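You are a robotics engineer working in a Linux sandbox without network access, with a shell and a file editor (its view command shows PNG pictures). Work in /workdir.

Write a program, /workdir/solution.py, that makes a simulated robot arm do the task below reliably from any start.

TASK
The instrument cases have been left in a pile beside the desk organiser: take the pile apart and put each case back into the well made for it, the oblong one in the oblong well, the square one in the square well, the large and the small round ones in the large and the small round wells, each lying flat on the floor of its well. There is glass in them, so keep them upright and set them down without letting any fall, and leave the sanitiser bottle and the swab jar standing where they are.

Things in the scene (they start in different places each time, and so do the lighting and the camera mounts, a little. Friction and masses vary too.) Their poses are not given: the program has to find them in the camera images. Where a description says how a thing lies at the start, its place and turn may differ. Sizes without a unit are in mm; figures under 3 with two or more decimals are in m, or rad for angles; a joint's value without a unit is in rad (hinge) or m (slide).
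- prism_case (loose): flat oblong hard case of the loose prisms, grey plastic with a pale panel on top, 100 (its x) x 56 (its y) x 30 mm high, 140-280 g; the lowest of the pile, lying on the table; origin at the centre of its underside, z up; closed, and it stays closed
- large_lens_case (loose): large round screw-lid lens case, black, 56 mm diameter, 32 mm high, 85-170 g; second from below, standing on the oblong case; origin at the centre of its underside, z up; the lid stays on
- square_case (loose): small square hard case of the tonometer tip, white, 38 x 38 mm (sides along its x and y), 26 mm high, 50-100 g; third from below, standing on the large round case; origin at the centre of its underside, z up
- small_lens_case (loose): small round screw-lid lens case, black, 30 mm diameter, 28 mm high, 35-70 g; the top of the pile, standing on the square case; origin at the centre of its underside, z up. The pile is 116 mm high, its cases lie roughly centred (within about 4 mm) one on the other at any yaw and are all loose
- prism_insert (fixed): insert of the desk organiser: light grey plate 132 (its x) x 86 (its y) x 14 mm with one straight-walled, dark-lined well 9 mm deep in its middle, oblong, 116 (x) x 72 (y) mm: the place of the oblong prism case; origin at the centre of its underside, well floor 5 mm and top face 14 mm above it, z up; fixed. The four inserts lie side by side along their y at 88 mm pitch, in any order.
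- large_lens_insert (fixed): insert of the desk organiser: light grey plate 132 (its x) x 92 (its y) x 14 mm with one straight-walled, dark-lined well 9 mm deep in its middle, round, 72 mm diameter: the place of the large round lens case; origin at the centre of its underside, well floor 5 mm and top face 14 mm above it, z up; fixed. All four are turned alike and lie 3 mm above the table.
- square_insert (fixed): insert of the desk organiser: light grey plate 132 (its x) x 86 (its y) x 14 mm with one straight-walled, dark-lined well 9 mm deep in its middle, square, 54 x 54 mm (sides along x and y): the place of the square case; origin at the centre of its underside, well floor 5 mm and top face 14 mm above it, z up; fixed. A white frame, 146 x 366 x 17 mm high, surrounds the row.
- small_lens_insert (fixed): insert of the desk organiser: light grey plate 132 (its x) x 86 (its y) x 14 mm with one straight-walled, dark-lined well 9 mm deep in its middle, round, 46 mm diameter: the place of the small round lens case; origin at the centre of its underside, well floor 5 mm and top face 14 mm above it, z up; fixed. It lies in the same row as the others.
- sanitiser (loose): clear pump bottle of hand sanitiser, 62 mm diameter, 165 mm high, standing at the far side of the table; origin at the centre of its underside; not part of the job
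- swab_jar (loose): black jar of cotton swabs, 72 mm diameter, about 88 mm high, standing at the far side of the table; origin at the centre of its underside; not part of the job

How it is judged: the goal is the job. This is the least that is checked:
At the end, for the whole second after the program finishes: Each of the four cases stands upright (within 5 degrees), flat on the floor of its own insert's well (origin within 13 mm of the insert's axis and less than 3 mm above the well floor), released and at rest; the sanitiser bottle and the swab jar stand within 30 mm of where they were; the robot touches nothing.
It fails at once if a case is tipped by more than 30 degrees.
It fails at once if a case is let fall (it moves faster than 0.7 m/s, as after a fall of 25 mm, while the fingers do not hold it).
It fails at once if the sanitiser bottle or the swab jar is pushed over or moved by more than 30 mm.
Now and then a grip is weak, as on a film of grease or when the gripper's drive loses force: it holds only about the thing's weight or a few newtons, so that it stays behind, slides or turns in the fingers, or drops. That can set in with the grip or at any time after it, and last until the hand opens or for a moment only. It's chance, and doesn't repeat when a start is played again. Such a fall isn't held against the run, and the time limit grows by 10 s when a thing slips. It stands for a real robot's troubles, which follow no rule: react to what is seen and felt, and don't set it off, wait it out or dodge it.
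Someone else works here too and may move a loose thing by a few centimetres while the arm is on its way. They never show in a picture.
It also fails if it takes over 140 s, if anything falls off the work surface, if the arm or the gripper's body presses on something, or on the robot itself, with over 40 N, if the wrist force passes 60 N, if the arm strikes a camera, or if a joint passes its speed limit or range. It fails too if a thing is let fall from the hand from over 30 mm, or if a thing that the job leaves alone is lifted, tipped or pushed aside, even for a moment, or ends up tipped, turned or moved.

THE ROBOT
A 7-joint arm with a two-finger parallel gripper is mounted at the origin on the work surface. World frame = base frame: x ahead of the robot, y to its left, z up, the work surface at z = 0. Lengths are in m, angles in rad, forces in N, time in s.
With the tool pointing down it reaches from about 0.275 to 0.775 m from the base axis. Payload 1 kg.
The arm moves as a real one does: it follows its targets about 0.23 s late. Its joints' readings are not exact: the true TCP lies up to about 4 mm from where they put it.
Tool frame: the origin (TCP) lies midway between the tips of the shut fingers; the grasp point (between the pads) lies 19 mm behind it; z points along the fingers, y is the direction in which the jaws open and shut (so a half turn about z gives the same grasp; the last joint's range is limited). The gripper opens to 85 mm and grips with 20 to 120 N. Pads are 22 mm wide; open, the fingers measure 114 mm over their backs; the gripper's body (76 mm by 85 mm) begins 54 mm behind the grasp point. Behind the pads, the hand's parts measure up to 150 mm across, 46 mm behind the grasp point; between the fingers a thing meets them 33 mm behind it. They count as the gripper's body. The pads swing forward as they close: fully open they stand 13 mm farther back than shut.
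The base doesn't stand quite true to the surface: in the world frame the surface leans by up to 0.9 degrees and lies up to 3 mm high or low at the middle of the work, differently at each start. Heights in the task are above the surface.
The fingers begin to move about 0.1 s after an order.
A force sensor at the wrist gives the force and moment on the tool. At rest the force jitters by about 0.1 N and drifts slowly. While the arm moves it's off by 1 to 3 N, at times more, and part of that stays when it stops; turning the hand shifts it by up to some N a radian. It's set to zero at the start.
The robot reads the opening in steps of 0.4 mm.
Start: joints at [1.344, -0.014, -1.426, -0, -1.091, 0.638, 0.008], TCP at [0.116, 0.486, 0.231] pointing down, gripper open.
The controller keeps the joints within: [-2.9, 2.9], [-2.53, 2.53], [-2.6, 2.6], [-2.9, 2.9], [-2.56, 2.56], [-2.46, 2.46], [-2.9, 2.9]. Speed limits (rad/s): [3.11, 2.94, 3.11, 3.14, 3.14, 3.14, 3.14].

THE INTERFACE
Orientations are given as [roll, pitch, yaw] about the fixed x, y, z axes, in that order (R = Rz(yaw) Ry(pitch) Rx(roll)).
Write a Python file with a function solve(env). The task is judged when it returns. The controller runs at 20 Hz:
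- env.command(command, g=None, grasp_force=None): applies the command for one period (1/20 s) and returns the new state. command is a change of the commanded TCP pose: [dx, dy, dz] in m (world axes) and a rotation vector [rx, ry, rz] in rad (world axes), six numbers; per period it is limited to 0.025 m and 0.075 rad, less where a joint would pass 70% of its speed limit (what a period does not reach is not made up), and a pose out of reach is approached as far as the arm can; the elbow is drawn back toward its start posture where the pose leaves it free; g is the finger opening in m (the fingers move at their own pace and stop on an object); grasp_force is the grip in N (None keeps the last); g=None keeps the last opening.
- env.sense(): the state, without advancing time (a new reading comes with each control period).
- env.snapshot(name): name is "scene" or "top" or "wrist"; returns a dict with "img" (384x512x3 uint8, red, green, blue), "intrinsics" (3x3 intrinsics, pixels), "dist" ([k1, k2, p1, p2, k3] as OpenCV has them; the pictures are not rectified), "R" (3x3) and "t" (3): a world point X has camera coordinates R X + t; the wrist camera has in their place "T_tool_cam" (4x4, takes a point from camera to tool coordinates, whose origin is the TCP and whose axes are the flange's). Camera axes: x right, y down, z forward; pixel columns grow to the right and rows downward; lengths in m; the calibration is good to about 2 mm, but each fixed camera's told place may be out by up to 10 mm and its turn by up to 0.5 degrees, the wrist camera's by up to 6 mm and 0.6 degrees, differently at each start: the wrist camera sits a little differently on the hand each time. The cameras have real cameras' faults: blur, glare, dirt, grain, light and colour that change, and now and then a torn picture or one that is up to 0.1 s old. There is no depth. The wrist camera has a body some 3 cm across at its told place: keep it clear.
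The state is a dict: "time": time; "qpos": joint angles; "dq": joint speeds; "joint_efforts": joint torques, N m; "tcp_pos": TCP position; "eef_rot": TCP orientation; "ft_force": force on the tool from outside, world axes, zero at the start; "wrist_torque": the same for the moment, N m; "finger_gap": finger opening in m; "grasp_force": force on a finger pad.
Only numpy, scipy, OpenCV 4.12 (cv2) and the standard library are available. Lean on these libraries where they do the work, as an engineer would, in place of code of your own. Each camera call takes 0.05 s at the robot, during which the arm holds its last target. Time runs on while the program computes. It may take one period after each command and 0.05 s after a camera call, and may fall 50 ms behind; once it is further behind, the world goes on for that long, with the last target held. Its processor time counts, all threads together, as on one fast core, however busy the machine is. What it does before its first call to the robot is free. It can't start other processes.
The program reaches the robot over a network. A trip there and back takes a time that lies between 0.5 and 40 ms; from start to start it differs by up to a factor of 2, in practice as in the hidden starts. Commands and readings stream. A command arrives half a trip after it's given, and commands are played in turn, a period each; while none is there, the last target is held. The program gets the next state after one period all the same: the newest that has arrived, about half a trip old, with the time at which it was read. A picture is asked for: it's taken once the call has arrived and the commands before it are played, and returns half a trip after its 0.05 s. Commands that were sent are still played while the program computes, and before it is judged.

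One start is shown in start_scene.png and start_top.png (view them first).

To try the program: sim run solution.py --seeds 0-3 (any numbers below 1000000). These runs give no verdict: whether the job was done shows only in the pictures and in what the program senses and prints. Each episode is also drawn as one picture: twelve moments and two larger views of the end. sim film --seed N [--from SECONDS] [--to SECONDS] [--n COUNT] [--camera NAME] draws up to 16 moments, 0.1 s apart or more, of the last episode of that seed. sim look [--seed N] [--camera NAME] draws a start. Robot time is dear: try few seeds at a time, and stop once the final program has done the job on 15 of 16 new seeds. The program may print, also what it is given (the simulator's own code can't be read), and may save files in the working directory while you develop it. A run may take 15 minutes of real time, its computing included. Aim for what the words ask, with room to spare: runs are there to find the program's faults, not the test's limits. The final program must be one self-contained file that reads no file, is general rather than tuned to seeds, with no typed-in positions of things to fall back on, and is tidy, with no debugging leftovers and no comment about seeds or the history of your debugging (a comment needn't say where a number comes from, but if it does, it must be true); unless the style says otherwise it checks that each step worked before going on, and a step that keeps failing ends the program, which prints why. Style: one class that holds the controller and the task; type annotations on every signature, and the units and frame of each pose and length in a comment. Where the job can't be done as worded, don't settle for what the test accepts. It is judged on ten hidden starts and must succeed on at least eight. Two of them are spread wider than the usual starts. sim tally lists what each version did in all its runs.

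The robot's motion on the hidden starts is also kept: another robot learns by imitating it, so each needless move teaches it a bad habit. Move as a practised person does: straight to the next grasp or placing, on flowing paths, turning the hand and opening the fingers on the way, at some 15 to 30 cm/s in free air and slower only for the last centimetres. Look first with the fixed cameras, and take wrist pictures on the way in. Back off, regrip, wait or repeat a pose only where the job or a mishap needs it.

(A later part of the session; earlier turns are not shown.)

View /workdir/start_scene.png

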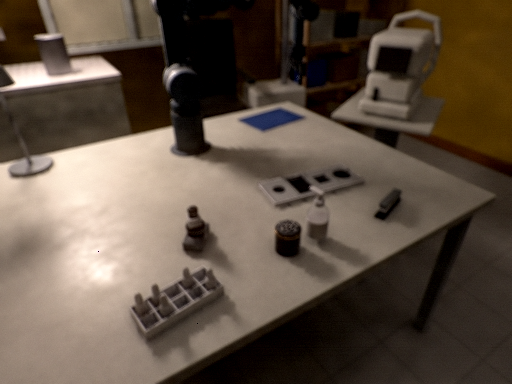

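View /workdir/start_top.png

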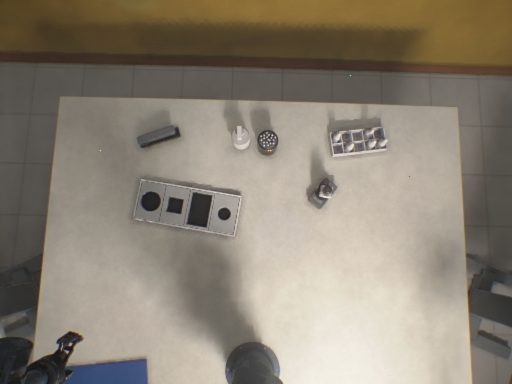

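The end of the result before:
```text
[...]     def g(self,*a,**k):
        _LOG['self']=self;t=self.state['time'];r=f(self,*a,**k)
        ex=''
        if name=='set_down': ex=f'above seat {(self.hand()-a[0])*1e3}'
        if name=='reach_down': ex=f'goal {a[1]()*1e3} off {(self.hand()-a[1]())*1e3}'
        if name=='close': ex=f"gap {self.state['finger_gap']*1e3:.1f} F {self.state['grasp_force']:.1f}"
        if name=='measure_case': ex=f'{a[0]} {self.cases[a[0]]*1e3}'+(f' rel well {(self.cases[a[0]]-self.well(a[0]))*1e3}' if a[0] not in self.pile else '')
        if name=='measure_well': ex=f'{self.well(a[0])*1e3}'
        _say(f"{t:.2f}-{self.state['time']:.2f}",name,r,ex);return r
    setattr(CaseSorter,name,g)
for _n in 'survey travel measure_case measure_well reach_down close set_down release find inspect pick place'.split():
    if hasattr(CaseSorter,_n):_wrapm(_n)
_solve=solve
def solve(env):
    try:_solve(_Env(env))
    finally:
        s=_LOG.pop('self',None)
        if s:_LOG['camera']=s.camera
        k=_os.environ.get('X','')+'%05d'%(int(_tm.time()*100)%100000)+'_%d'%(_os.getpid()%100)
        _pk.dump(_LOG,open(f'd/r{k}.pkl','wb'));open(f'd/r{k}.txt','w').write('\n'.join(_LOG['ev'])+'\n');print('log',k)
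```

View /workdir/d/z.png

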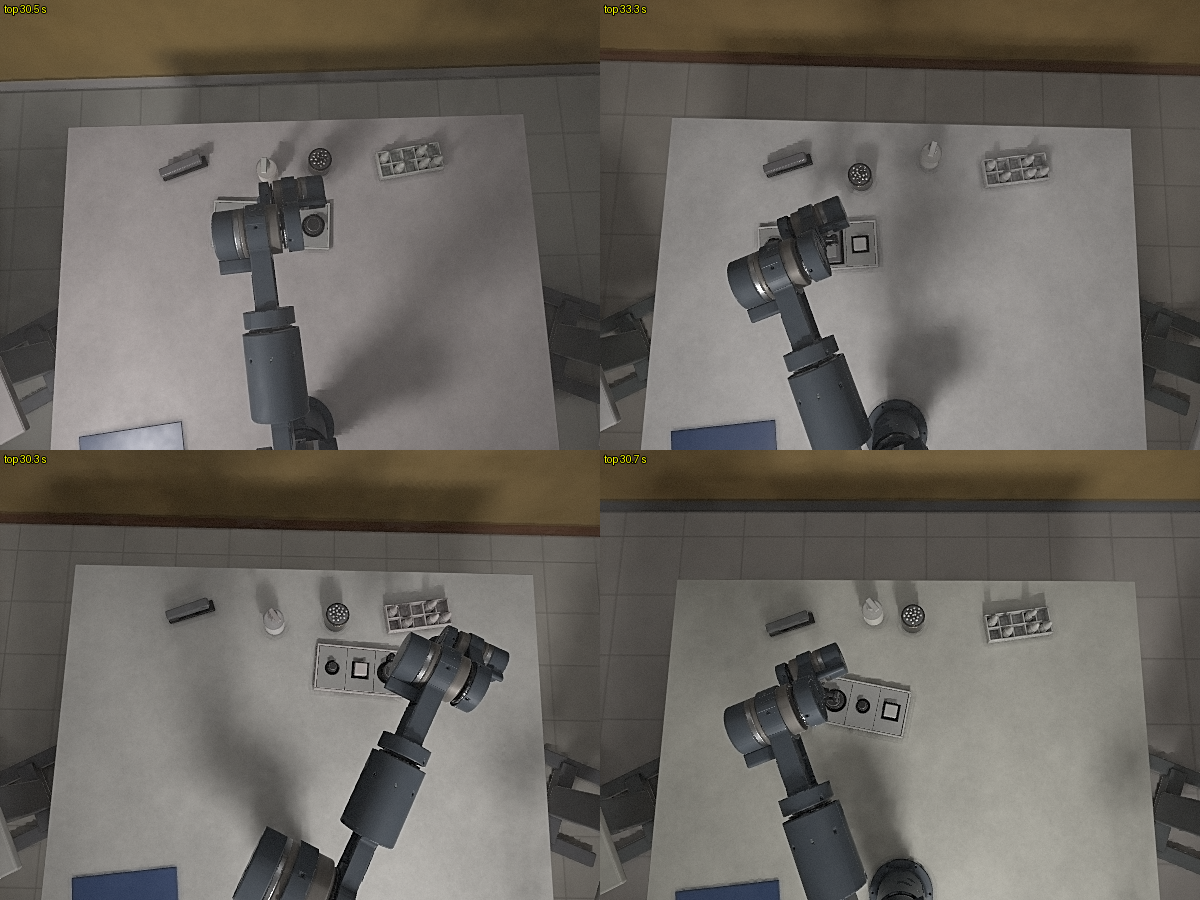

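```bash
cd /workdir && cat > clr.py <<'E'
import pickle,sys,numpy as np,re
from scipy.spatial.transform import Rotation as Ro
for k in sys.argv[1:]:
    L=pickle.load(open(f'd/r{k}.pkl','rb'))
    P=[c[3] for c in L['calls'] if c[0]=='match_parts']
    jar,bot=P[-2],P[-1]
    print(k,'jar',jar.round(3),'bottle',bot.round(3),'cam',L['camera'].round(3))
    rows=[]
    for st,c,g in L['steps']:
        R=Ro.from_euler('xyz',st['eef_rot']).as_matrix(); cam=st['tcp_pos']+R@L['camera']
        rows.append([st['time'],np.linalg.norm(cam[:2]-bot[:2]),cam[2],np.linalg.norm(st['tcp_pos'][:2]-bot[:2]),st['tcp_pos'][2],np.linalg.norm(st['tcp_pos'][:2]-jar[:2]),*st['ft_force']])
    r=np.array(rows); np.set_printoptions(precision=3,suppress=True,linewidth=160)
    print(' min cam-bottle',r[r[:,1].argmin()]); print(' min tcp-bottle',r[r[:,3].argmin()]); print(' min tcp-jar',r[r[:,5].argmin()])
E
python3 clr.py 48759_13 48975_9 49148_12 49353_10; grep -v '^      ' d/r48759_13.txt | cut -c1-150
```

View /workdir/pics/film_51_25.png

```text
48759_13 jar [ 0.785 -0.071  0.     0.   ] bottle [0.755 0.088 0.    0.   ] cam [ 0.081  0.021 -0.142]
 min cam-bottle [29.017  0.088  0.268  0.15   0.126  0.219  0.05   0.888  0.195]
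 min tcp-bottle [14.475  0.175  0.178  0.146  0.036  0.259  0.859  0.67  -0.082]
 min tcp-jar [21.3    0.18   0.17   0.205  0.028  0.183  0.138  0.419 -1.08 ]
48975_9 jar [ 0.788 -0.107  0.     0.   ] bottle [0.761 0.085 0.    0.   ] cam [ 0.078  0.014 -0.145]
 min cam-bottle [15.783  0.048  0.19   0.106  0.045  0.217 -3.411 -1.736 -0.225]
 min tcp-bottle [10.15   0.07   0.22   0.105  0.075  0.212 -5.137 -1.623  5.929]
 min tcp-jar [24.567  0.243  0.21   0.209  0.065  0.147 -5.244 -0.836 -1.667]
49148_12 jar [ 0.806 -0.02   0.     0.   ] bottle [0.824 0.112 0.    0.   ] cam [ 0.075  0.02  -0.145]
 min cam-bottle [25.4    0.156  0.211  0.233  0.066  0.239 -1.488 -0.28  -3.292]
 min tcp-bottle [25.35   0.156  0.211  0.233  0.065  0.232 -1.087 -0.505 -2.743]
 min tcp-jar [24.85   0.199  0.203  0.273  0.057  0.203 -0.182 -1.285 -2.521]
49353_10 jar [0.746 0.13  0.    0.   ] bottle [ 0.794 -0.083  0.     0.   ] cam [ 0.082  0.019 -0.141]
 min cam-bottle [ 6.058  0.125  0.269  0.207  0.128  0.27  -0.134 -0.774 -1.187]
 min tcp-bottle [ 5.958  0.128  0.272  0.205  0.13   0.291 -0.344 -0.361 -0.301]
 min tcp-jar [10.358  0.212  0.239  0.29   0.097  0.182  1.042 -1.644  0.126]
0.00-0.00 survey None 
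3.27-3.27 measure_case True small round [ 435.  -157.5   88.1    0. ]
0.00-3.92 travel True 
4.01-4.01 measure_case True small round [ 436.7 -158.7   89.1    0. ]
4.43-4.43 measure_case True small round [ 436.1 -158.3   89.6    0. ]
4.01-4.58 reach_down None goal [ 436.1 -158.3  103.1  -47.7] off [0.1 0.5 3.1 0. ]
4.58-4.98 close None gap 28.9 F 22.9
0.00-4.98 pick None 
6.33-6.41 measure_well True [615.1 211.6   7.3 -54.9]
4.98-7.06 travel True 
7.06-7.14 measure_well True [615.6 212.1   6.9 -56.5]
7.14-8.54 set_down None above seat [ 0.3  0.4 -1.1  0. ]
8.54-8.74 release None 
8.82-8.82 measure_case True small round [616.9 212.7   7.5   0. ] rel well [ 1.3  0.6  0.6 56.5]
4.98-8.82 place None 
10.29-10.29 measure_case True square [ 437.2 -159.7   63.9 1097.9]
8.82-10.94 travel True 
11.03-11.03 measure_case True square [ 436.7 -160.4   63.8 1090.7]
11.50-11.50 measure_case True square [ 435.3 -161.1   63.4 1089.4]
11.03-11.60 reach_down None goal [ 435.3 -161.1   75.  -481.4] off [1.2 1.6 4.6 4. ]
11.60-11.95 close None gap 37.5 F 23.8
8.82-11.95 pick None 
11.95-13.95 travel True 
13.95-14.03 measure_well True [610.  123.2   7.  -56. ]
14.03-15.38 set_down None above seat [ 0.2  0.5 -0.8  0.2]
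15.38-15.57 release None 
15.66-15.66 measure_case True square [610.  124.    4.2 -54.4] rel well [ 0.   0.8 -2.8  1.6]
11.95-15.66 place None 
17.34-17.34 measure_case True large round [ 434.7 -164.6   30.6    0. ]
15.66-17.99 travel True 
18.07-18.07 measure_case True large round [ 435.  -162.9   30.6    0. ]
18.64-18.64 measure_case True large round [ 434.6 -163.    31.     0. ]
18.07-18.74 reach_down None goal [ 434.6 -163.    42.7  -56. ] off [0.  0.7 3.5 0. ]
18.74-19.14 close None gap 55.1 F 22.0
15.66-19.14 pick None 
19.74-19.82 measure_well True [599.8 -51.1   6.7 -54. ]
19.14-20.48 travel True 
20.48-20.55 measure_well True [600.3 -50.7   7.  -59.5]
20.55-21.90 set_down None above seat [ 0.3  0.3 -0.5  0. ]
21.90-22.10 release None 
22.18-22.18 measure_case True large round [601.2 -50.3   7.1   0. ] rel well [ 0.8  0.4  0.1 59.5]
19.14-22.18 place None 
22.18-23.48 travel True 
23.56-23.56 measure_case True oblong [ 433.2 -160.8    1.2 2964.4]
24.13-24.13 measure_case True oblong [ 432.6 -161.     1.  2959.6]
23.56-24.23 reach_down None goal [ 432.6 -161.    11.7 -182. ] off [0.4 0.8 5.1 6.1]
24.23-24.63 close None gap 55.5 F 25.1
22.18-24.63 pick None 
25.48-25.56 measure_well True [605.3  37.6   6.6 -47. ]
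24.63-26.21 travel True 
26.21-26.28 measure_well True [605.7  36.9   6.8 -56.8]
26.28-27.63 set_down None above seat [ 0.2  0.3 -0.8 -0. ]
27.63-27.83 release None 
27.92-27.92 measure_case True oblong [ 606.6   37.1    7.  3071.7] rel well [   0.8    0.2    0.2 3128.6]
24.63-27.92 place None 
27.92-29.02 travel True 
29.09-29.09 measure_case True small round [616.6 212.7   7.2   0. ] rel well [ 0.9  0.1  0.5 56.8]
29.09-29.09 measure_case True square [ 610.6  124.9    4.2 1515. ] rel well [  -0.1    0.1   -2.6 1571.9]
29.09-29.09 measure_case True large round [601.1 -50.3   6.6   0. ] rel well [ 0.4  0.7 -0.1 56.8]
29.09-29.09 measure_case True oblong [ 606.9   37.7    7.1 3089.5] rel well [   1.2    0.8    0.3 3146.4]
27.92-29.09 inspect []
```

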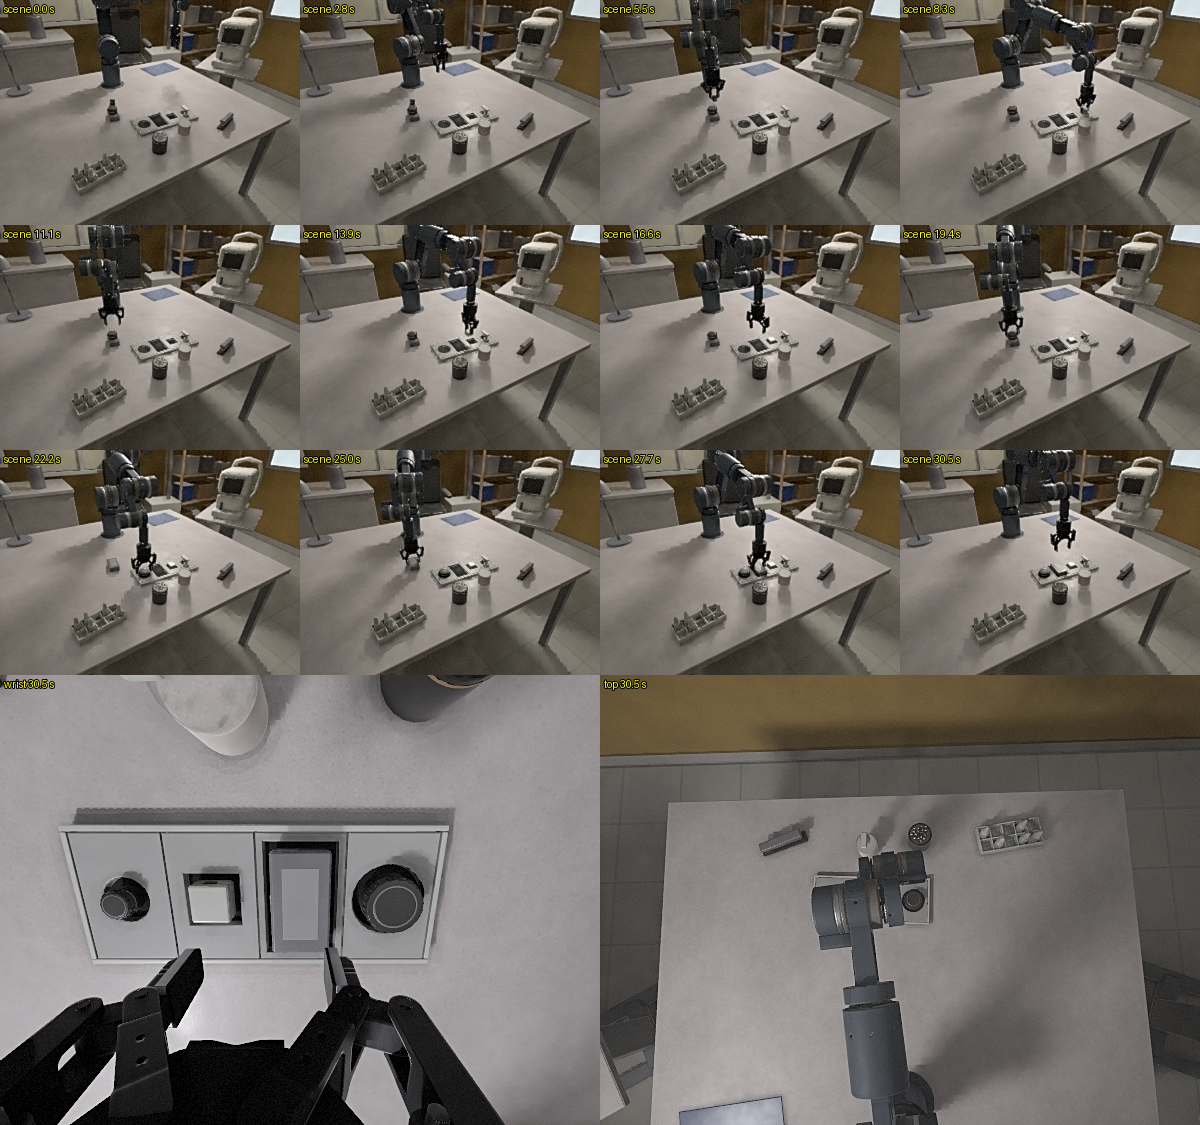

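```bash
cd /workdir && grep -v '^      ' d/r48975_9.txt | cut -c1-150; python3 - <<'E'
import pickle,numpy as np
from scipy.spatial.transform import Rotation as Ro
np.set_printoptions(precision=1,suppress=True,linewidth=160)
L=pickle.load(open('d/r48975_9.pkl','rb'));bot=np.array([.761,.085])
print(L['pics'][0][2]['T_tool_cam'].round(3)*1e3)
for st,c,g in L['steps']:
    R=Ro.from_euler('xyz',st['eef_rot']).as_matrix(); cam=st['tcp_pos']+R@L['camera']
    if np.linalg.norm(st['tcp_pos'][:2]-bot)<0.13: print(f"{st['time']:.2f}",st['tcp_pos']*1e3,f"{st['eef_rot'][2]:.2f}",'cam',cam*1e3,f"{np.linalg.norm(cam[:2]-bot)*1e3:.0f} gap {st['finger_gap']*1e3:.0f}",st['ft_force'])
E
```

View /workdir/pics/film_51_27.png

```text
0.00-0.00 survey None 
3.17-3.17 measure_case True small round [659.7  55.9  88.7   0. ]
0.00-3.82 travel True 
3.89-3.89 measure_case True small round [658.9  56.8  89.    0. ]
4.38-4.38 measure_case True small round [658.5  57.2  88.8   0. ]
3.89-4.47 reach_down None goal [658.5  57.2 102.2 -67.8] off [0.1 0.  4.1 0.3]
4.47-4.88 close None gap 28.9 F 22.4
0.00-4.88 pick None 
5.38-5.46 measure_well True [626.5 -96.8   8.4 -73.8]
4.88-6.11 travel True 
6.11-6.18 measure_well True [626.9 -93.7   8.1 -76.1]
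6.18-7.53 set_down None above seat [ 0.1  0.  -1.  -0.4]
7.53-7.73 release None 
7.82-7.82 measure_case True small round [627.1 -93.6   7.1   0. ] rel well [ 0.2  0.1 -1.  76.1]
4.88-7.82 place None 
8.45-8.45 measure_case True square [ 658.1   61.6   62.1 1242. ]
7.82-9.10 travel True 
9.18-9.18 measure_case True square [ 658.5   61.    61.8 1236.3]
9.65-9.65 measure_case True square [ 657.2   59.3   61.8 1241.6]
9.18-9.75 reach_down None goal [ 657.2   59.3   73.5 -329.2] off [ 0.9  1.8  4.3 -5. ]
9.75-10.10 close None gap 37.5 F 23.1
7.82-10.10 pick None 
10.90-10.98 measure_well True [ 620.3 -181.6    7.7  -75.8]
10.10-11.63 travel True 
11.63-11.72 measure_well True [ 620.4 -180.9    7.5  -73.8]
11.72-13.22 set_down None above seat [ 0.1  0.3 -2.4 -0. ]
13.22-13.42 release None 
13.49-13.49 measure_case True square [ 621.7 -181.     6.8 1478.9] rel well [   1.2   -0.1   -0.8 1552.7]
10.10-13.49 place None 
14.38-14.38 measure_case True large round [656.6  59.4  29.9   0. ]
13.49-14.97 travel True 
15.06-15.06 measure_case True large round [657.2  65.8  29.7   0. ]
15.68-15.68 measure_case True large round [656.3  57.9  30.4   0. ]
15.06-16.23 reach_down None goal [656.3  57.9  42.1 -73.8] off [-0.2  1.9 -1.5  0.4]
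16.23-16.63 close None gap 55.1 F 23.2
13.49-16.63 pick None 
17.68-17.76 measure_well True [ 613.9 -268.7    7.7  -77.1]
16.63-18.41 travel True 
18.41-18.49 measure_well True [ 614.  -273.7    8.2  -73.7]
18.49-20.04 set_down None above seat [ 0.2  0.3 -3.3 -0. ]
20.04-20.24 release None 
20.32-20.32 measure_case True large round [ 615.3 -273.6    6.8    0. ] rel well [ 1.3  0.1 -1.4 73.7]
16.63-20.32 place None 
21.55-21.55 measure_case True oblong [ 656.1   63.3   -0.9 2097.1]
20.32-22.20 travel True 
22.28-22.28 measure_case True oblong [ 656.2   61.7   -1.3 2093.1]
22.87-22.87 measure_case True oblong [ 655.4   60.5   -0.7 2089.7]
22.28-23.02 reach_down None goal [  655.4    60.5    10.  -1051.9] off [0.3 1.3 3.6 6.3]
23.02-23.42 close None gap 55.5 F 26.5
20.32-23.42 pick None 
25.02-25.09 measure_well True [ 606.8 -360.2    6.8  -79.3]
23.42-25.74 travel True 
25.74-25.82 measure_well True [ 607.8 -356.8    6.6  -75.5]
25.82-27.42 set_down None above seat [-0.2  0.1 -3.7 -0.4]
27.42-27.62 release None 
27.70-27.70 measure_case True oblong [ 607.4 -356.8    5.3 3064.6] rel well [  -0.4   -0.1   -1.4 3140.1]
23.42-27.70 place None 
27.70-28.90 travel True 
28.98-28.98 measure_case True small round [627.6 -93.3   6.6   0. ] rel well [-0.1  0.2 -0.  75.5]
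28.98-28.98 measure_case True square [ 622.1 -181.9    6.6 1485.8] rel well [   1.    -0.7   -0.1 1561.3]
28.98-28.98 measure_case True large round [ 615.  -274.     6.7    0. ] rel well [ 0.6 -5.   0.  75.5]
28.98-28.98 measure_case True oblong [ 607.2 -357.6    4.6 3069.2] rel well [  -0.6   -0.9   -2.  3144.7]
27.70-28.98 inspect [] 
[[  -1. -954. -300.   77.]
 [1000.   -1.   -0.   17.]
 [  -0. -300.  954. -143.]
 [   0.    0.    0. 1000.]]
3.57 [633.6  78.8 192.6] 0.00 cam [710.5  65.2 337.6] 54 gap 54 [-3.  -1.7  0.1]
3.62 [641.6  72.4 188.1] -0.02 cam [718.   57.3 333.3] 51 gap 54 [-3.1 -2.9 -0.3]
3.67 [647.5  67.2 181.8] -0.03 cam [723.7  50.8 327. ] 51 gap 54 [-2.6 -2.2  0.4]
3.72 [650.5  63.2 174.1] -0.04 cam [727.1  46.  319. ] 52 gap 54 [-3.3 -2.6  0.6]
3.77 [653.3  60.6 166.5] -0.05 cam [729.9  42.8 311.3] 52 gap 54 [-3.2 -2.7  0.4]
3.82 [656.5  59.3 159.4] -0.06 cam [732.7  41.  304.3] 52 gap 54 [-2.1 -2.5  0.4]
3.94 [658.6  57.9 141.6] -0.06 cam [735.   39.2 286.4] 53 gap 54 [-3.7 -1.6 -0.7]
3.99 [658.4  57.6 136.1] -0.06 cam [735.1  38.9 280.7] 53 gap 54 [-3.4 -1.8 -0.6]
4.04 [658.5  57.4 132.1] -0.06 cam [735.3  38.6 276.6] 53 gap 54 [-3.6 -1.9 -0.5]
4.09 [658.9  57.3 128.9] -0.07 cam [735.6  38.5 273.5] 53 gap 54 [-3.5 -1.7  0.1]
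4.14 [659.4  57.3 126.1] -0.07 cam [735.9  38.5 270.8] 53 gap 54 [-3.6 -1.7 -0.1]
4.19 [659.6  57.4 123.2] -0.07 cam [736.   38.4 268. ] 53 gap 54 [-3.2 -1.8  0. ]
4.24 [659.7  57.4 120. ] -0.07 cam [736.   38.4 264.8] 53 gap 54 [-3.4 -1.6  0.1]
4.29 [659.6  57.3 116.6] -0.07 cam [735.9  38.4 261.4] 53 gap 54 [-3.8 -2.   0.2]
4.42 [658.8  57.2 108.3] -0.07 cam [735.5  38.2 252.9] 53 gap 54 [-3.4 -1.5 -0.3]
4.47 [658.6  57.2 106.3] -0.07 cam [735.4  38.2 250.9] 53 gap 54 [-3.3 -1.6 -0.4]
4.53 [658.6  57.2 105.1] -0.07 cam [735.4  38.2 249.7] 53 gap 54 [-3.4 -1.7  0. ]
4.58 [658.8  57.2 104.5] -0.07 cam [735.5  38.2 249.1] 53 gap 54 [-3.5 -1.6  0.3]
4.62 [659.   57.2 104.2] -0.07 cam [735.6  38.2 248.9] 53 gap 52 [-3.4 -1.6 -0.1]
4.67 [659.1  57.2 104.1] -0.07 cam [735.7  38.2 248.8] 53 gap 45 [-3.3 -1.7  0.1]
4.72 [659.2  57.2 104. ] -0.07 cam [735.7  38.2 248.7] 53 gap 37 [-3.5 -1.8 -0. ]
4.78 [659.2  57.2 103.9] -0.07 cam [735.7  38.2 248.6] 53 gap 30 [-3.6 -2.   3.5]
4.83 [659.4  57.2 104. ] -0.07 cam [735.8  38.2 248.7] 53 gap 29 [-4.8 -1.9  6.6]
4.88 [659.4  57.2 104. ] -0.07 cam [735.8  38.2 248.7] 53 gap 29 [-4.8 -1.8  7.5]
4.92 [659.4  57.2 104. ] -0.07 cam [735.8  38.2 248.7] 53 gap 29 [-4.8 -1.9  7.5]
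4.97 [659.4  57.2 104. ] -0.07 cam [735.8  38.2 248.7] 53 gap 29 [-4.7 -1.9  7.4]
5.03 [659.4  57.2 104. ] -0.07 cam [735.8  38.2 248.7] 53 gap 29 [-4.7 -1.9  7.4]
5.08 [659.4  57.2 104. ] -0.07 cam [735.8  38.2 248.7] 53 gap 29 [-4.7 -1.9  7.3]
5.12 [659.4  57.2 104. ] -0.07 cam [735.8  38.2 248.7] 53 gap 29 [-4.8 -1.9  7.5]
5.17 [659.1  57.1 104.2] -0.07 cam [735.7  38.1 248.8] 53 gap 29 [-2.9 -1.7 -0.9]
5.22 [657.5  56.6 105.6] -0.07 cam [734.9  37.6 249.8] 54 gap 29 [-3.2 -1.2 -1.6]
5.28 [656.2  55.  109. ] -0.07 cam [734.2  36.1 252.9] 56 gap 29 [-3.6 -0.5 -1.5]
5.33 [656.4  51.5 114.1] -0.07 cam [734.2  32.6 258.2] 59 gap 29 [-3.2 -0.9 -0.6]
5.38 [657.1  45.5 119.3] -0.07 cam [734.2  26.6 263.6] 64 gap 29 [-3.1 -0.9  0.1]
5.51 [656.4  19.7 127.4] -0.07 cam [732.3   0.5 272.4] 89 gap 29 [-3.5 -3.  -0.1]
5.56 [654.8  10.4 126.4] -0.07 cam [730.6  -8.9 271.5] 99 gap 29 [-3.6 -2.6 -0.3]
8.90 [651.8  15.7 122.1] -0.25 cam [722.2 -17.1 267.4] 109 gap 62 [-3.7 -1.6  0.2]
8.95 [653.8  26.4 126. ] -0.27 cam [723.6  -7.6 271.3] 100 gap 62 [-4.3 -1.   0.6]
9.00 [655.4  36.1 127.4] -0.28 cam [724.7   1.1 272.7] 91 gap 62 [-4.6 -1.1  0.4]
9.05 [657.   44.  126.3] -0.29 cam [725.8   8.3 271.6] 84 gap 62 [-3.8 -0.8  0.4]
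9.10 [657.6  50.  123. ] -0.30 cam [726.3  13.6 268.3] 79 gap 62 [-4.5 -0.5  0.4]
9.22 [658.9  57.8 113.1] -0.32 cam [727.5  20.4 258.2] 73 gap 62 [-3.7 -1.  -0.4]
9.28 [659.4  59.  109.1] -0.32 cam [727.9  21.3 254.2] 72 gap 62 [-4.  -1.3 -0.3]
9.32 [659.2  59.6 105.2] -0.32 cam [727.8  21.7 250.2] 71 gap 62 [-4.3 -1.  -0.3]
9.38 [658.9  60.  101.5] -0.33 cam [727.7  21.9 246.3] 71 gap 62 [-4.5 -1.4  0.1]
9.43 [658.8  60.2  97.9] -0.33 cam [727.6  22.  242.7] 71 gap 62 [-4.3 -1.   0.3]
9.47 [658.7  60.4  94.4] -0.33 cam [727.5  22.1 239.1] 71 gap 62 [-4.4 -1.4  0. ]
9.53 [658.7  60.5  91. ] -0.33 cam [727.5  22.2 235.7] 71 gap 62 [-4.3 -1.4 -0.1]
9.57 [658.7  60.7  87.6] -0.33 cam [727.5  22.3 232.3] 71 gap 62 [-4.6 -1.8 -0.1]
9.70 [658.3  61.   79.9] -0.33 cam [727.3  22.5 224.5] 71 gap 62 [-4.1 -1.5 -0.4]
9.75 [658.1  61.   77.8] -0.33 cam [727.2  22.6 222.4] 71 gap 62 [-4.6 -1.4 -0. ]
9.80 [658.1  61.1  76.4] -0.33 cam [727.2  22.6 221. ] 71 gap 62 [-4.3 -1.6 -0. ]
9.85 [658.2  61.2  75.6] -0.33 cam [727.2  22.7 220.2] 71 gap 62 [-4.4 -1.6 -0.2]
9.90 [658.4  61.2  75.3] -0.33 cam [727.4  22.7 219.9] 71 gap 60 [-4.1 -1.6 -0.3]
9.95 [658.6  61.3  75.1] -0.33 cam [727.5  22.8 219.8] 71 gap 52 [-4.2 -1.7 -0. ]
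10.00 [658.7  61.3  75. ] -0.33 cam [727.5  22.8 219.7] 71 gap 45 [-4.2 -1.5 -0.1]
10.05 [658.8  61.4  74.9] -0.33 cam [727.6  22.8 219.6] 71 gap 38 [-4.8  0.2 11.7]
10.10 [659.1  61.4  75. ] -0.33 cam [727.7  22.8 219.7] 70 gap 38 [-3.6 -1.7  3. ]
10.15 [659.1  61.4  75. ] -0.33 cam [727.8  22.8 219.7] 70 gap 38 [-5.1 -1.6  5.9]
10.20 [659.1  61.4  75. ] -0.33 cam [727.8  22.8 219.7] 70 gap 38 [-5.1 -1.9  6.8]
10.25 [659.1  61.4  75. ] -0.33 cam [727.8  22.8 219.7] 70 gap 38 [-5.2 -2.   6.7]
10.30 [659.1  61.4  75. ] -0.33 cam [727.8  22.8 219.7] 70 gap 38 [-5.1 -1.8  6.6]
10.35 [659.1  61.4  75. ] -0.33 cam [727.8  22.8 219.7] 70 gap 38 [-5.1 -1.8  6.6]
10.40 [658.9  61.4  75. ] -0.33 cam [727.7  22.8 219.7] 71 gap 38 [-3.6 -1.4  1.1]
10.45 [657.1  61.2  75.9] -0.33 cam [726.7  22.7 220.3] 71 gap 38 [-4.1 -1.2 -1.5]
10.50 [655.   60.7  79.3] -0.33 cam [725.6  22.6 223.2] 72 gap 38 [-4.6 -0.5 -2.1]
10.55 [654.9  58.3  84.9] -0.32 cam [725.6  20.7 228.9] 73 gap 38 [-4.1 -0.2 -0.9]
10.60 [655.7  53.   91.1] -0.31 cam [726.1  15.9 235.5] 77 gap 38 [-3.9 -0.8 -0.5]
10.65 [656.6  45.   96.7] -0.31 cam [726.5   8.4 241.4] 84 gap 38 [-3.6 -1.1 -0.1]
10.70 [656.9  35.  101.1] -0.30 cam [726.6  -0.9 246. ] 93 gap 38 [-2.9 -1.5  0.1]
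10.75 [655.8  23.7 103.3] -0.29 cam [725.8 -11.5 248.3] 103 gap 38 [-3.9 -0.9  0.6]
10.80 [654.1  11.4 103.4] -0.27 cam [724.5 -22.9 248.4] 114 gap 38 [-3.3 -1.3 -0.1]
14.82 [652.1  16.8 111.3] -0.07 cam [727.4  -2.6 256.6] 94 gap 80 [-3.8 -1.2  1.7]
14.88 [654.  28. 111.] -0.07 cam [729.1   8.7 256.4] 83 gap 80 [-3.9 -0.8  1. ]
14.93 [655.6  37.5 108.4] -0.07 cam [730.7  18.1 253.8] 73 gap 80 [-3.2 -0.9  0.6]
14.97 [655.8  44.6 103.3] -0.07 cam [731.3  25.3 248.5] 67 gap 80 [-3.5 -1.1 -0.2]
15.11 [657.9  54.2  87.8] -0.07 cam [733.7  34.8 232.8] 57 gap 80 [-3.5 -1.5  0.1]
15.16 [657.4  55.6  82.3] -0.07 cam [733.5  36.1 227.1] 56 gap 80 [-3.9 -1.9 -0.2]
15.21 [656.6  56.7  78. ] -0.07 cam [733.1  37.2 222.6] 55 gap 80 [-3.3 -1.8 -0.4]
15.26 [656.4  58.   74.8] -0.08 cam [733.   38.4 219.4] 54 gap 80 [-3.5 -1.8 -0.2]
15.31 [656.7  59.4  72.4] -0.08 cam [733.3  39.9 217. ] 53 gap 80 [-3.5 -1.6  0.1]
15.36 [657.2  60.9  70. ] -0.07 cam [733.6  41.3 214.7] 52 gap 80 [-3.3 -1.8  0.5]
15.41 [657.6  62.2  67.5] -0.07 cam [733.9  42.7 212.2] 50 gap 80 [-3.2 -1.7  0.5]
15.46 [657.7  63.3  64.5] -0.07 cam [734.   43.7 209.3] 49 gap 80 [-3.1 -1.7  0.3]
15.51 [657.7  64.1  61.3] -0.07 cam [734.   44.5 206. ] 49 gap 80 [-3.2 -1.9  0.4]
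15.56 [657.6  64.6  57.9] -0.07 cam [733.9  45.1 202.6] 48 gap 80 [-3.4 -1.6 -0.4]
15.61 [657.4  65.   54.4] -0.07 cam [733.8  45.5 199.1] 48 gap 80 [-3.4 -1.5 -0.3]
15.73 [656.9  65.5  46.9] -0.07 cam [733.5  46.1 191.5] 48 gap 80 [-3.2 -1.9 -0.1]
15.78 [656.8  65.6  45.1] -0.07 cam [733.4  46.1 189.6] 48 gap 80 [-3.4 -1.7 -0.2]
15.83 [656.8  65.6  43.9] -0.07 cam [733.4  46.1 188.5] 48 gap 80 [-3.5 -1.8 -0.1]
15.88 [656.8  65.6  43.3] -0.07 cam [733.4  46.1 187.9] 48 gap 80 [-3.6 -1.6 -0. ]
15.93 [656.7  65.5  42.8] -0.07 cam [733.3  46.1 187.4] 48 gap 80 [-3.7 -1.2  0.3]
15.98 [656.5  64.9  42.2] -0.07 cam [733.2  45.6 186.8] 48 gap 80 [-3.7 -1.4  0.2]
16.03 [656.3  63.8  41.7] -0.07 cam [733.   44.5 186.3] 49 gap 80 [-3.2 -1.5 -0. ]
16.08 [656.2  62.6  41.3] -0.07 cam [732.9  43.3 185.9] 50 gap 80 [-3.6 -1.8 -0. ]
16.13 [656.1  61.4  41. ] -0.07 cam [732.9  42.1 185.5] 51 gap 80 [-3.7 -2.  -0.1]
16.18 [656.1  60.5  40.8] -0.07 cam [732.8  41.1 185.3] 52 gap 80 [-3.7 -2.1 -0. ]
16.23 [656.1  59.8  40.6] -0.07 cam [732.8  40.4 185.1] 53 gap 80 [-3.6 -1.9 -0.1]
16.28 [656.1  59.3  40.5] -0.07 cam [732.9  39.9 185. ] 53 gap 80 [-3.5 -1.9 -0. ]
16.33 [656.1  59.   40.5] -0.07 cam [732.9  39.6 185. ] 53 gap 80 [-3.5 -1.8  0.1]
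16.38 [656.2  58.8  40.4] -0.07 cam [732.9  39.4 184.9] 54 gap 78 [-3.4 -1.7 -0.1]
16.43 [656.2  58.6  40.4] -0.07 cam [732.9  39.2 184.9] 54 gap 71 [-3.5 -1.8  0. ]
16.48 [656.2  58.5  40.4] -0.07 cam [732.9  39.1 184.9] 54 gap 64 [-3.7 -1.6 -0. ]
16.53 [656.2  58.5  40.3] -0.07 cam [732.9  39.  184.9] 54 gap 57 [-3.8 -2.8  2.6]
16.58 [656.4  58.5  40.6] -0.07 cam [733.   39.  185.1] 54 gap 55 [-4.  -0.9  3.3]
16.63 [656.4  58.5  40.6] -0.07 cam [733.   39.  185.2] 54 gap 55 [-3.5 -1.3  2. ]
16.68 [656.3  58.5  40.6] -0.07 cam [733.   39.  185.1] 54 gap 55 [-3.6 -1.3  1.9]
16.73 [656.4  58.5  40.6] -0.07 cam [733.   39.  185.2] 54 gap 55 [-3.4 -1.1  0.3]
16.78 [656.4  58.5  40.8] -0.07 cam [733.   39.  185.4] 54 gap 55 [-3.6 -1.4 -1.4]
16.83 [656.6  58.5  41.4] -0.07 cam [733.1  39.  186.1] 54 gap 55 [-3.3 -1.7 -1.8]
16.88 [656.6  58.5  42.5] -0.07 cam [733.   39.  187.2] 54 gap 55 [-3.3 -1.3 -1.6]
16.93 [655.7  58.2  44.3] -0.07 cam [732.3  38.8 188.8] 54 gap 55 [-3.1 -1.5 -1.7]
16.98 [653.8  57.9  47.3] -0.07 cam [731.1  38.5 191.6] 55 gap 55 [-3.9 -1.4 -2.1]
17.03 [653.   57.1  52.6] -0.07 cam [730.6  37.8 196.7] 56 gap 55 [-4.  -1.9 -2.1]
17.08 [653.7  55.1  59.8] -0.07 cam [730.9  35.9 204. ] 58 gap 55 [-4.4 -1.  -0.9]
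17.13 [654.9  50.8  67.3] -0.07 cam [731.6  31.6 211.8] 61 gap 55 [-3.  -0.6 -1.4]
17.18 [655.6  43.6  73.5] -0.07 cam [731.7  24.4 218.4] 67 gap 55 [-2.8 -0.7 -0.4]
17.23 [655.9  34.   78.7] -0.07 cam [731.5  14.7 223.8] 76 gap 55 [-3.6 -0.6 -0.4]
17.28 [656.   22.6  82.7] -0.07 cam [731.1   3.2 228.1] 87 gap 55 [-2.6 -1.  -0.2]
17.33 [654.9  10.1  85.1] -0.07 cam [730.   -9.4 230.5] 99 gap 55 [-3.2 -1.3  0.2]
22.15 [650.4  17.3  82.2] -0.56 cam [707.8 -35.9 227.2] 132 gap 80 [-4.5 -0.6  1.4]
22.20 [651.1  25.2  78.6] -0.63 cam [704.8 -32.  223.5] 130 gap 80 [-4.7 -0.5  0.7]
22.33 [652.9  44.5  64.2] -0.81 cam [696.1 -21.4 208.9] 125 gap 80 [-4.5 -0.5  0.2]
22.38 [653.4  49.9  59. ] -0.86 cam [693.4 -18.  203.7] 123 gap 80 [-4.6 -0.2 -0.2]
22.43 [653.9  53.9  54.8] -0.90 cam [691.1 -15.6 199.5] 123 gap 80 [-5.8  0.2 -1. ]
22.48 [654.7  56.7  51.5] -0.94 cam [689.4 -14.1 196.2] 122 gap 80 [-6.1  0.7 -0.3]
22.53 [655.6  58.7  48.8] -0.96 cam [688.2 -13.1 193.5] 122 gap 80 [-6.1  0.  -0. ]
22.58 [656.7  60.   46.3] -0.99 cam [687.4 -12.5 191. ] 122 gap 80 [-6.  -0.5 -0.2]
22.63 [657.7  60.9  43.8] -1.00 cam [687.  -12.1 188.6] 122 gap 80 [-5.4 -0.   0.4]
22.68 [658.4  61.5  40.9] -1.02 cam [686.6 -11.9 185.7] 122 gap 80 [-5.6 -0.3  1. ]
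22.73 [658.8  61.8  37. ] -1.02 cam [686.2 -11.8 181.8] 122 gap 80 [-6.2  0.2  0.7]
22.78 [658.5  61.9  32.2] -1.03 cam [685.5 -11.9 177. ] 123 gap 80 [-5.4  0.2  0.4]
22.92 [656.5  61.8  19.3] -1.04 cam [683.7 -12.2 163.9] 124 gap 80 [-5.8 -0.3 -0.5]
22.97 [655.9  61.8  15.9] -1.04 cam [683.2 -12.3 160.5] 125 gap 80 [-6.1  0.1 -0.9]
23.02 [655.7  61.8  13.6] -1.05 cam [683.  -12.3 158.3] 125 gap 80 [-5.7  0.2 -0.8]
23.07 [655.8  61.8  12.4] -1.05 cam [683.  -12.3 157. ] 125 gap 80 [-5.6  0.2 -0. ]
23.12 [656.   61.9  11.8] -1.05 cam [683.1 -12.3 156.4] 125 gap 80 [-5.7  0.2  0.1]
23.17 [656.3  62.   11.5] -1.05 cam [683.2 -12.2 156.1] 125 gap 78 [-5.3  0.1 -0.2]
23.22 [656.5  62.   11.3] -1.05 cam [683.3 -12.2 156. ] 124 gap 71 [-5.4  0.2  0.2]
23.27 [656.6  62.   11.1] -1.05 cam [683.4 -12.2 155.8] 124 gap 64 [-5.5  0.   0.1]
23.32 [656.6  62.   10.9] -1.05 cam [683.3 -12.2 155.6] 124 gap 57 [-5.3 -0.5  0.4]
23.37 [656.9  62.1  11.1] -1.05 cam [683.5 -12.1 155.7] 124 gap 56 [-6.7 -0.2  8.9]
23.42 [656.9  62.1  11.1] -1.05 cam [683.5 -12.1 155.7] 124 gap 56 [-6.9 -0.3 10.6]
23.47 [656.9  62.1  11.1] -1.05 cam [683.5 -12.1 155.7] 124 gap 56 [-7.  -0.2 10.4]
23.52 [656.9  62.1  11.1] -1.05 cam [683.5 -12.1 155.7] 124 gap 56 [-6.9 -0.2 10.3]
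23.57 [656.9  62.1  11.1] -1.05 cam [683.5 -12.1 155.7] 124 gap 56 [-7.  -0.3 10.4]
23.62 [656.9  62.1  11.1] -1.05 cam [683.5 -12.1 155.7] 124 gap 56 [-7.  -0.3 10.5]
23.67 [656.9  62.1  11.1] -1.05 cam [683.5 -12.1 155.8] 124 gap 56 [-6.9 -0.2 10.4]
23.72 [656.7  62.1  11.1] -1.05 cam [683.4 -12.1 155.8] 124 gap 56 [-4.6  0.4 -2.4]
23.77 [654.6  61.9  12. ] -1.05 cam [682.1 -12.3 156.6] 125 gap 56 [-5.4  0.3 -3.7]
23.82 [651.7  61.6  15.4] -1.05 cam [680.4 -12.4 159.8] 126 gap 56 [-6.1  0.6 -4.4]
23.87 [650.9  60.9  22. ] -1.04 cam [680.4 -12.8 166.3] 127 gap 56 [-6.   1.2 -3.9]
23.92 [652.2  58.   30.4] -1.03 cam [682.  -15.4 174.8] 128 gap 56 [-5.3  1.1 -2.3]
23.97 [653.9  52.5  38.4] -1.01 cam [684.  -20.6 183. ] 131 gap 56 [-5.7  1.  -2. ]
24.02 [654.6  44.6  44.7] -0.99 cam [685.5 -28.  189.4] 136 gap 56 [-5.5  1.  -3.2]
24.07 [655.1  35.   50.1] -0.97 cam [687.  -36.9 194.8] 143 gap 56 [-5.5 -0.4 -2.5]
24.12 [655.4  24.2  54.3] -0.95 cam [688.6 -46.9 199.2] 150 gap 56 [-4.8  0.1 -2. ]
24.17 [654.8  12.7  57.2] -0.92 cam [689.6 -57.6 202.1] 159 gap 56 [-5.2  0.9 -2.2]
```

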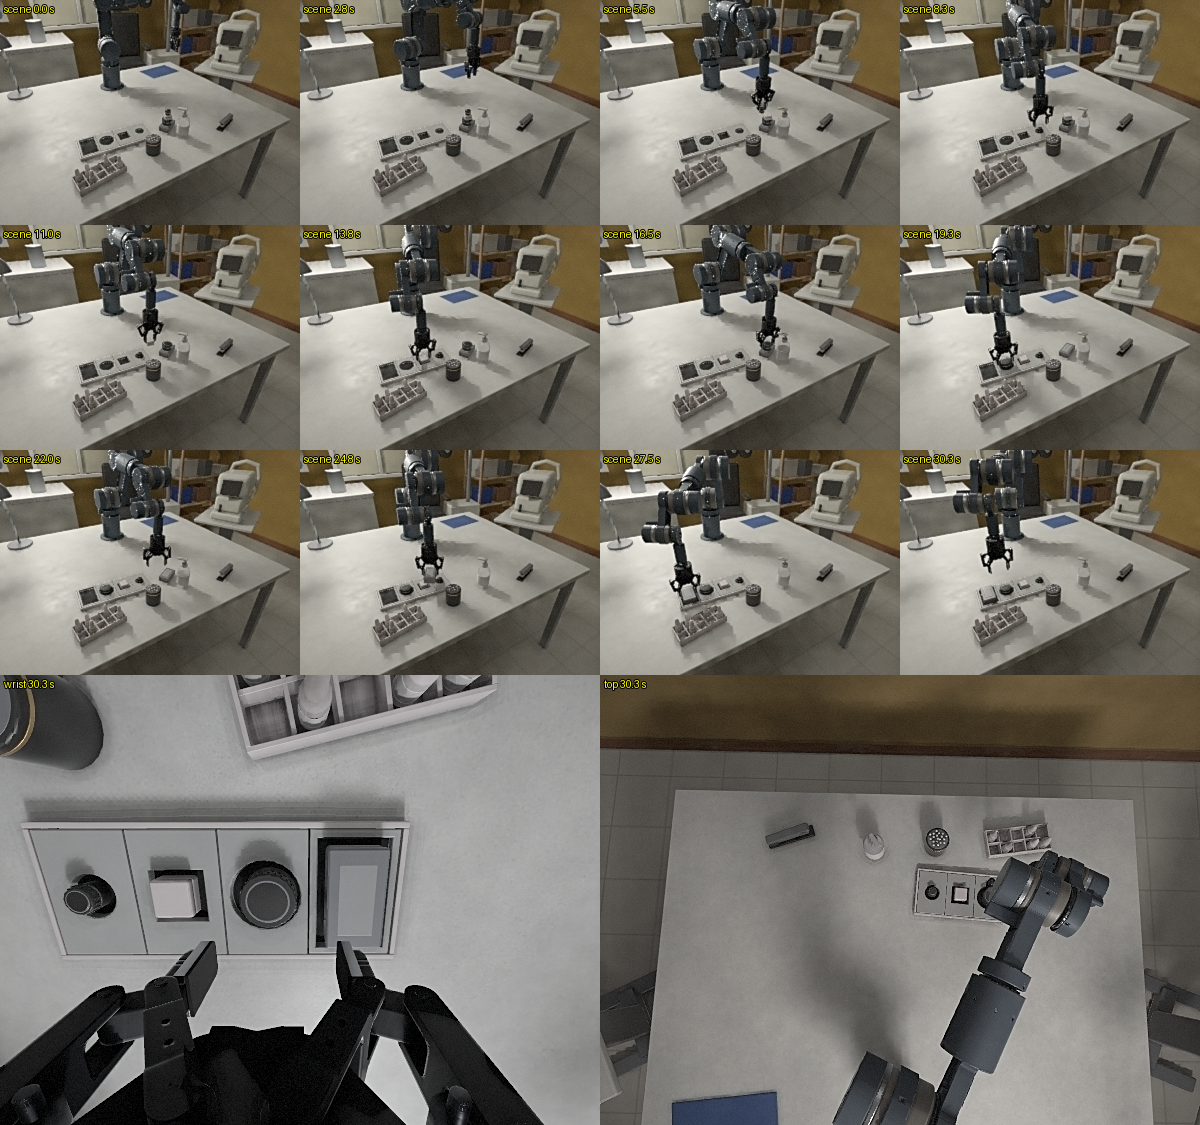

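```bash
cd /workdir && sim film --seed 27 --from 23.2 --to 25.6 --n 12 --camera wrist; sim film --seed 27 --from 23.2 --to 25.6 --n 12 --camera scene; ls d/*.pkl | wc -l; cat raw.py
```

View /workdir/pics/part_10_27.png

```text
picture: /workdir/pics/part_10_27.png
picture: /workdir/pics/part_11_27.png
51
from common import *
ims=[]
for a in sys.argv[1:]:
    k,ii=a.split(':');L=load(k)
    for i in map(int,ii.split(',')):
        im=L['pics'][i][2]['img'][...,::-1].copy();v=getview(L,i)
        for name,j,args,r in L['calls']:
            if name=='match_stack':sc=r[1]
            if name=='fit_stack' and j==i:
                n=list(r[0])[-1];p=r[0][n];u=project(v,shifted(p,z=CASES[n].height)[None,:3])[0].astype(int);cv2.circle(im,tuple(u),2,(0,0,255),-1);cv2.putText(im,f'{sc*r[1]:.2f}',tuple(u+5),0,.4,(0,0,255))
        cv2.putText(im,f'{k} {i}',(3,15),0,.5,(0,160,0),2);ims.append(im)
sheet(ims,3)
```

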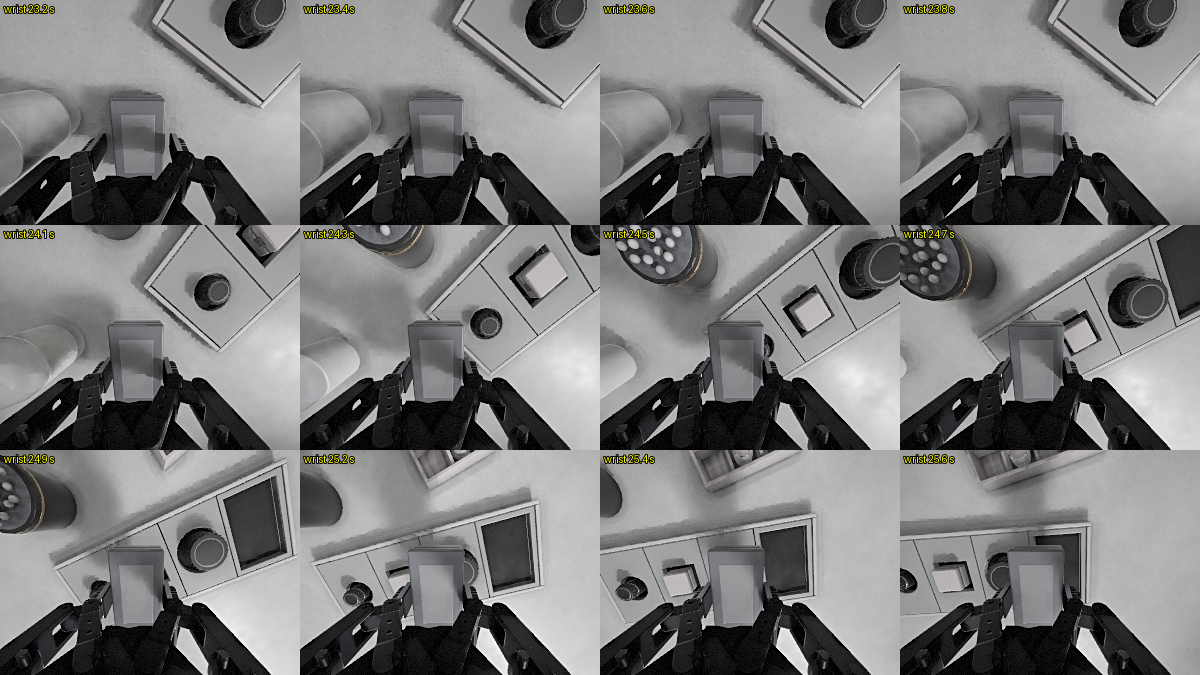

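```bash
cd /workdir && cat common.py; python3 - <<'E'
import pickle,glob,numpy as np,os
np.set_printoptions(precision=0,suppress=True,linewidth=160)
out=[]
for f in sorted(glob.glob('d/r*.pkl'),key=os.path.getmtime):
    L=pickle.load(open(f,'rb'))
    if not isinstance(L,dict) or 'calls' not in L: continue
    P=[c[3] for c in L['calls'] if c[0]=='match_parts']
    S=[c[3] for c in L['calls'] if c[0]=='match_stack']
    W=[c[3] for c in L['calls'] if c[0]=='fit_wells']
    if len(P)<2: continue
    p=S[0][0]['oblong']; p2=S[min(2,len(S)-1)][0].get('oblong',p)
    print(f, 'jar %.0f bottle %.0f'%tuple(1e3*np.linalg.norm((q-p)[:2]) for q in P[-2:]), 'pile',p[:2]*1e3,'wrist-top',(p2-p)[:2]*1e3)
E
```

```text
import os;os.environ['OPENBLAS_NUM_THREADS']='1'
import pickle,time,sys
from solution import *
cv2.setNumThreads(1)
np.set_printoptions(precision=1,suppress=True,linewidth=200)
def load(k):return pickle.load(open(f'd/r{k}.pkl','rb'))
def getview(L,i):
    n,a,c,b=L['pics'][i]
    it=iter([a,b]);o=CaseSorter.__new__(CaseSorter);o.env=SimpleNamespace(sense=lambda:next(it),snapshot=lambda n:c);o.camera=L['camera'];return o.wrist_view()
def tile(L,i,v,poses,txt,z=2.5):
    S=[(CASES[n],p) for n,p in poses.items()];pts=np.vstack([case_edges(v,LOOKS[n],p,S[l+1:]+v.gripper)[0] for l,(n,p) in enumerate(poses.items())]);cen=S[-1][1][:3]+[0,0,.02]
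    u=project(v,cen[None])[0];M=np.array([[z,0,160-z*u[0]],[0,z,160-z*u[1]]]);im=cv2.warpAffine(L['pics'][i][2]['img'][...,::-1],M,(320,320),flags=cv2.INTER_CUBIC)
    if len(pts):
      for q in project(v,pts):cv2.circle(im,tuple(np.rint(M@[*q,1]).astype(int)),1,(0,0,255),-1)
    cv2.putText(im,txt,(3,15),0,.5,(0,160,0),2);return im
def sheet(ims,n=5):
    while len(ims)%n:ims.append(ims[0]*0)
    cv2.imwrite('d/w.png',np.vstack([np.hstack(ims[i:i+n]) for i in range(0,len(ims),n)]))
d/r0.pkl jar 239 bottle 439 pile [615.  66.] wrist-top [ -89. -312.]
d/r1.pkl jar 232 bottle 224 pile [584.  25.] wrist-top [ 30. 118.]
d/r2.pkl jar 402 bottle 264 pile [ 515. -175.] wrist-top [-54. 437.]
d/r3.pkl jar 390 bottle 545 pile [565. 369.] wrist-top [  63. -576.]
d/r4.pkl jar 455 bottle 293 pile [569. 283.] wrist-top [ -11. -405.]
d/r60766_48.pkl jar 138 bottle 251 pile [673. 179.] wrist-top [-1.  1.]
d/r66504_58.pkl jar 411 bottle 520 pile [ 423. -315.] wrist-top [ 85. 440.]
d/r67134_59.pkl jar 468 bottle 329 pile [541. 291.] wrist-top [ 120. -574.]
d/r67534_57.pkl jar 558 bottle 426 pile [ 457. -328.] wrist-top [187. 436.]
d/r67573_60.pkl jar 409 bottle 307 pile [550. 252.] wrist-top [ -43. -423.]
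d/r71389_34.pkl jar 327 bottle 309 pile [492.  54.] wrist-top [ -27. -266.]
d/r71996_14.pkl jar 407 bottle 329 pile [ 515. -225.] wrist-top [ 64. 470.]
d/r72023_10.pkl jar 299 bottle 404 pile [ 567. -228.] wrist-top [ 65. 434.]
d/r72115_32.pkl jar 387 bottle 504 pile [543. 387.] wrist-top [  80. -530.]
d/r86908_91.pkl jar 306 bottle 342 pile [503.  76.] wrist-top [6. 3.]
d/r87261_95.pkl jar 414 bottle 296 pile [ 480. -189.] wrist-top [-0.  2.]
d/r89053_96.pkl jar 416 bottle 308 pile [506. 280.] wrist-top [ 121. -511.]
d/r89296_93.pkl jar 227 bottle 350 pile [619. 222.] wrist-top [ 6. -1.]
d/r03564_96.pkl jar 295 bottle 366 pile [500. 169.] wrist-top [-3. -8.]
d/r05181_98.pkl jar 395 bottle 248 pile [ 581. -200.] wrist-top [-7. -9.]
d/r07088_97.pkl jar 426 bottle 284 pile [539. 229.] wrist-top [ -4. -10.]
d/r09372_99.pkl jar 380 bottle 407 pile [461. 139.] wrist-top [2. 5.]
d/r24125_41.pkl jar 281 bottle 383 pile [614. 280.] wrist-top [2. 1.]
d/r24288_44.pkl jar 217 bottle 309 pile [596. 241.] wrist-top [ 11. -13.]
d/r24557_43.pkl jar 360 bottle 288 pile [ 506. -107.] wrist-top [-1.  4.]
d/r24766_42.pkl jar 368 bottle 411 pile [ 428. -161.] wrist-top [4. 1.]
d/r48759_13.pkl jar 368 bottle 411 pile [ 428. -161.] wrist-top [ 6. -1.]
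d/r48975_9.pkl jar 206 bottle 96 pile [668.  61.] wrist-top [-11.  -2.]
d/r49148_12.pkl jar 215 bottle 305 pile [ 608. -104.] wrist-top [  2. -14.]
d/r49353_10.pkl jar 352 bottle 232 pile [ 584. -182.] wrist-top [ 11. -11.]
```

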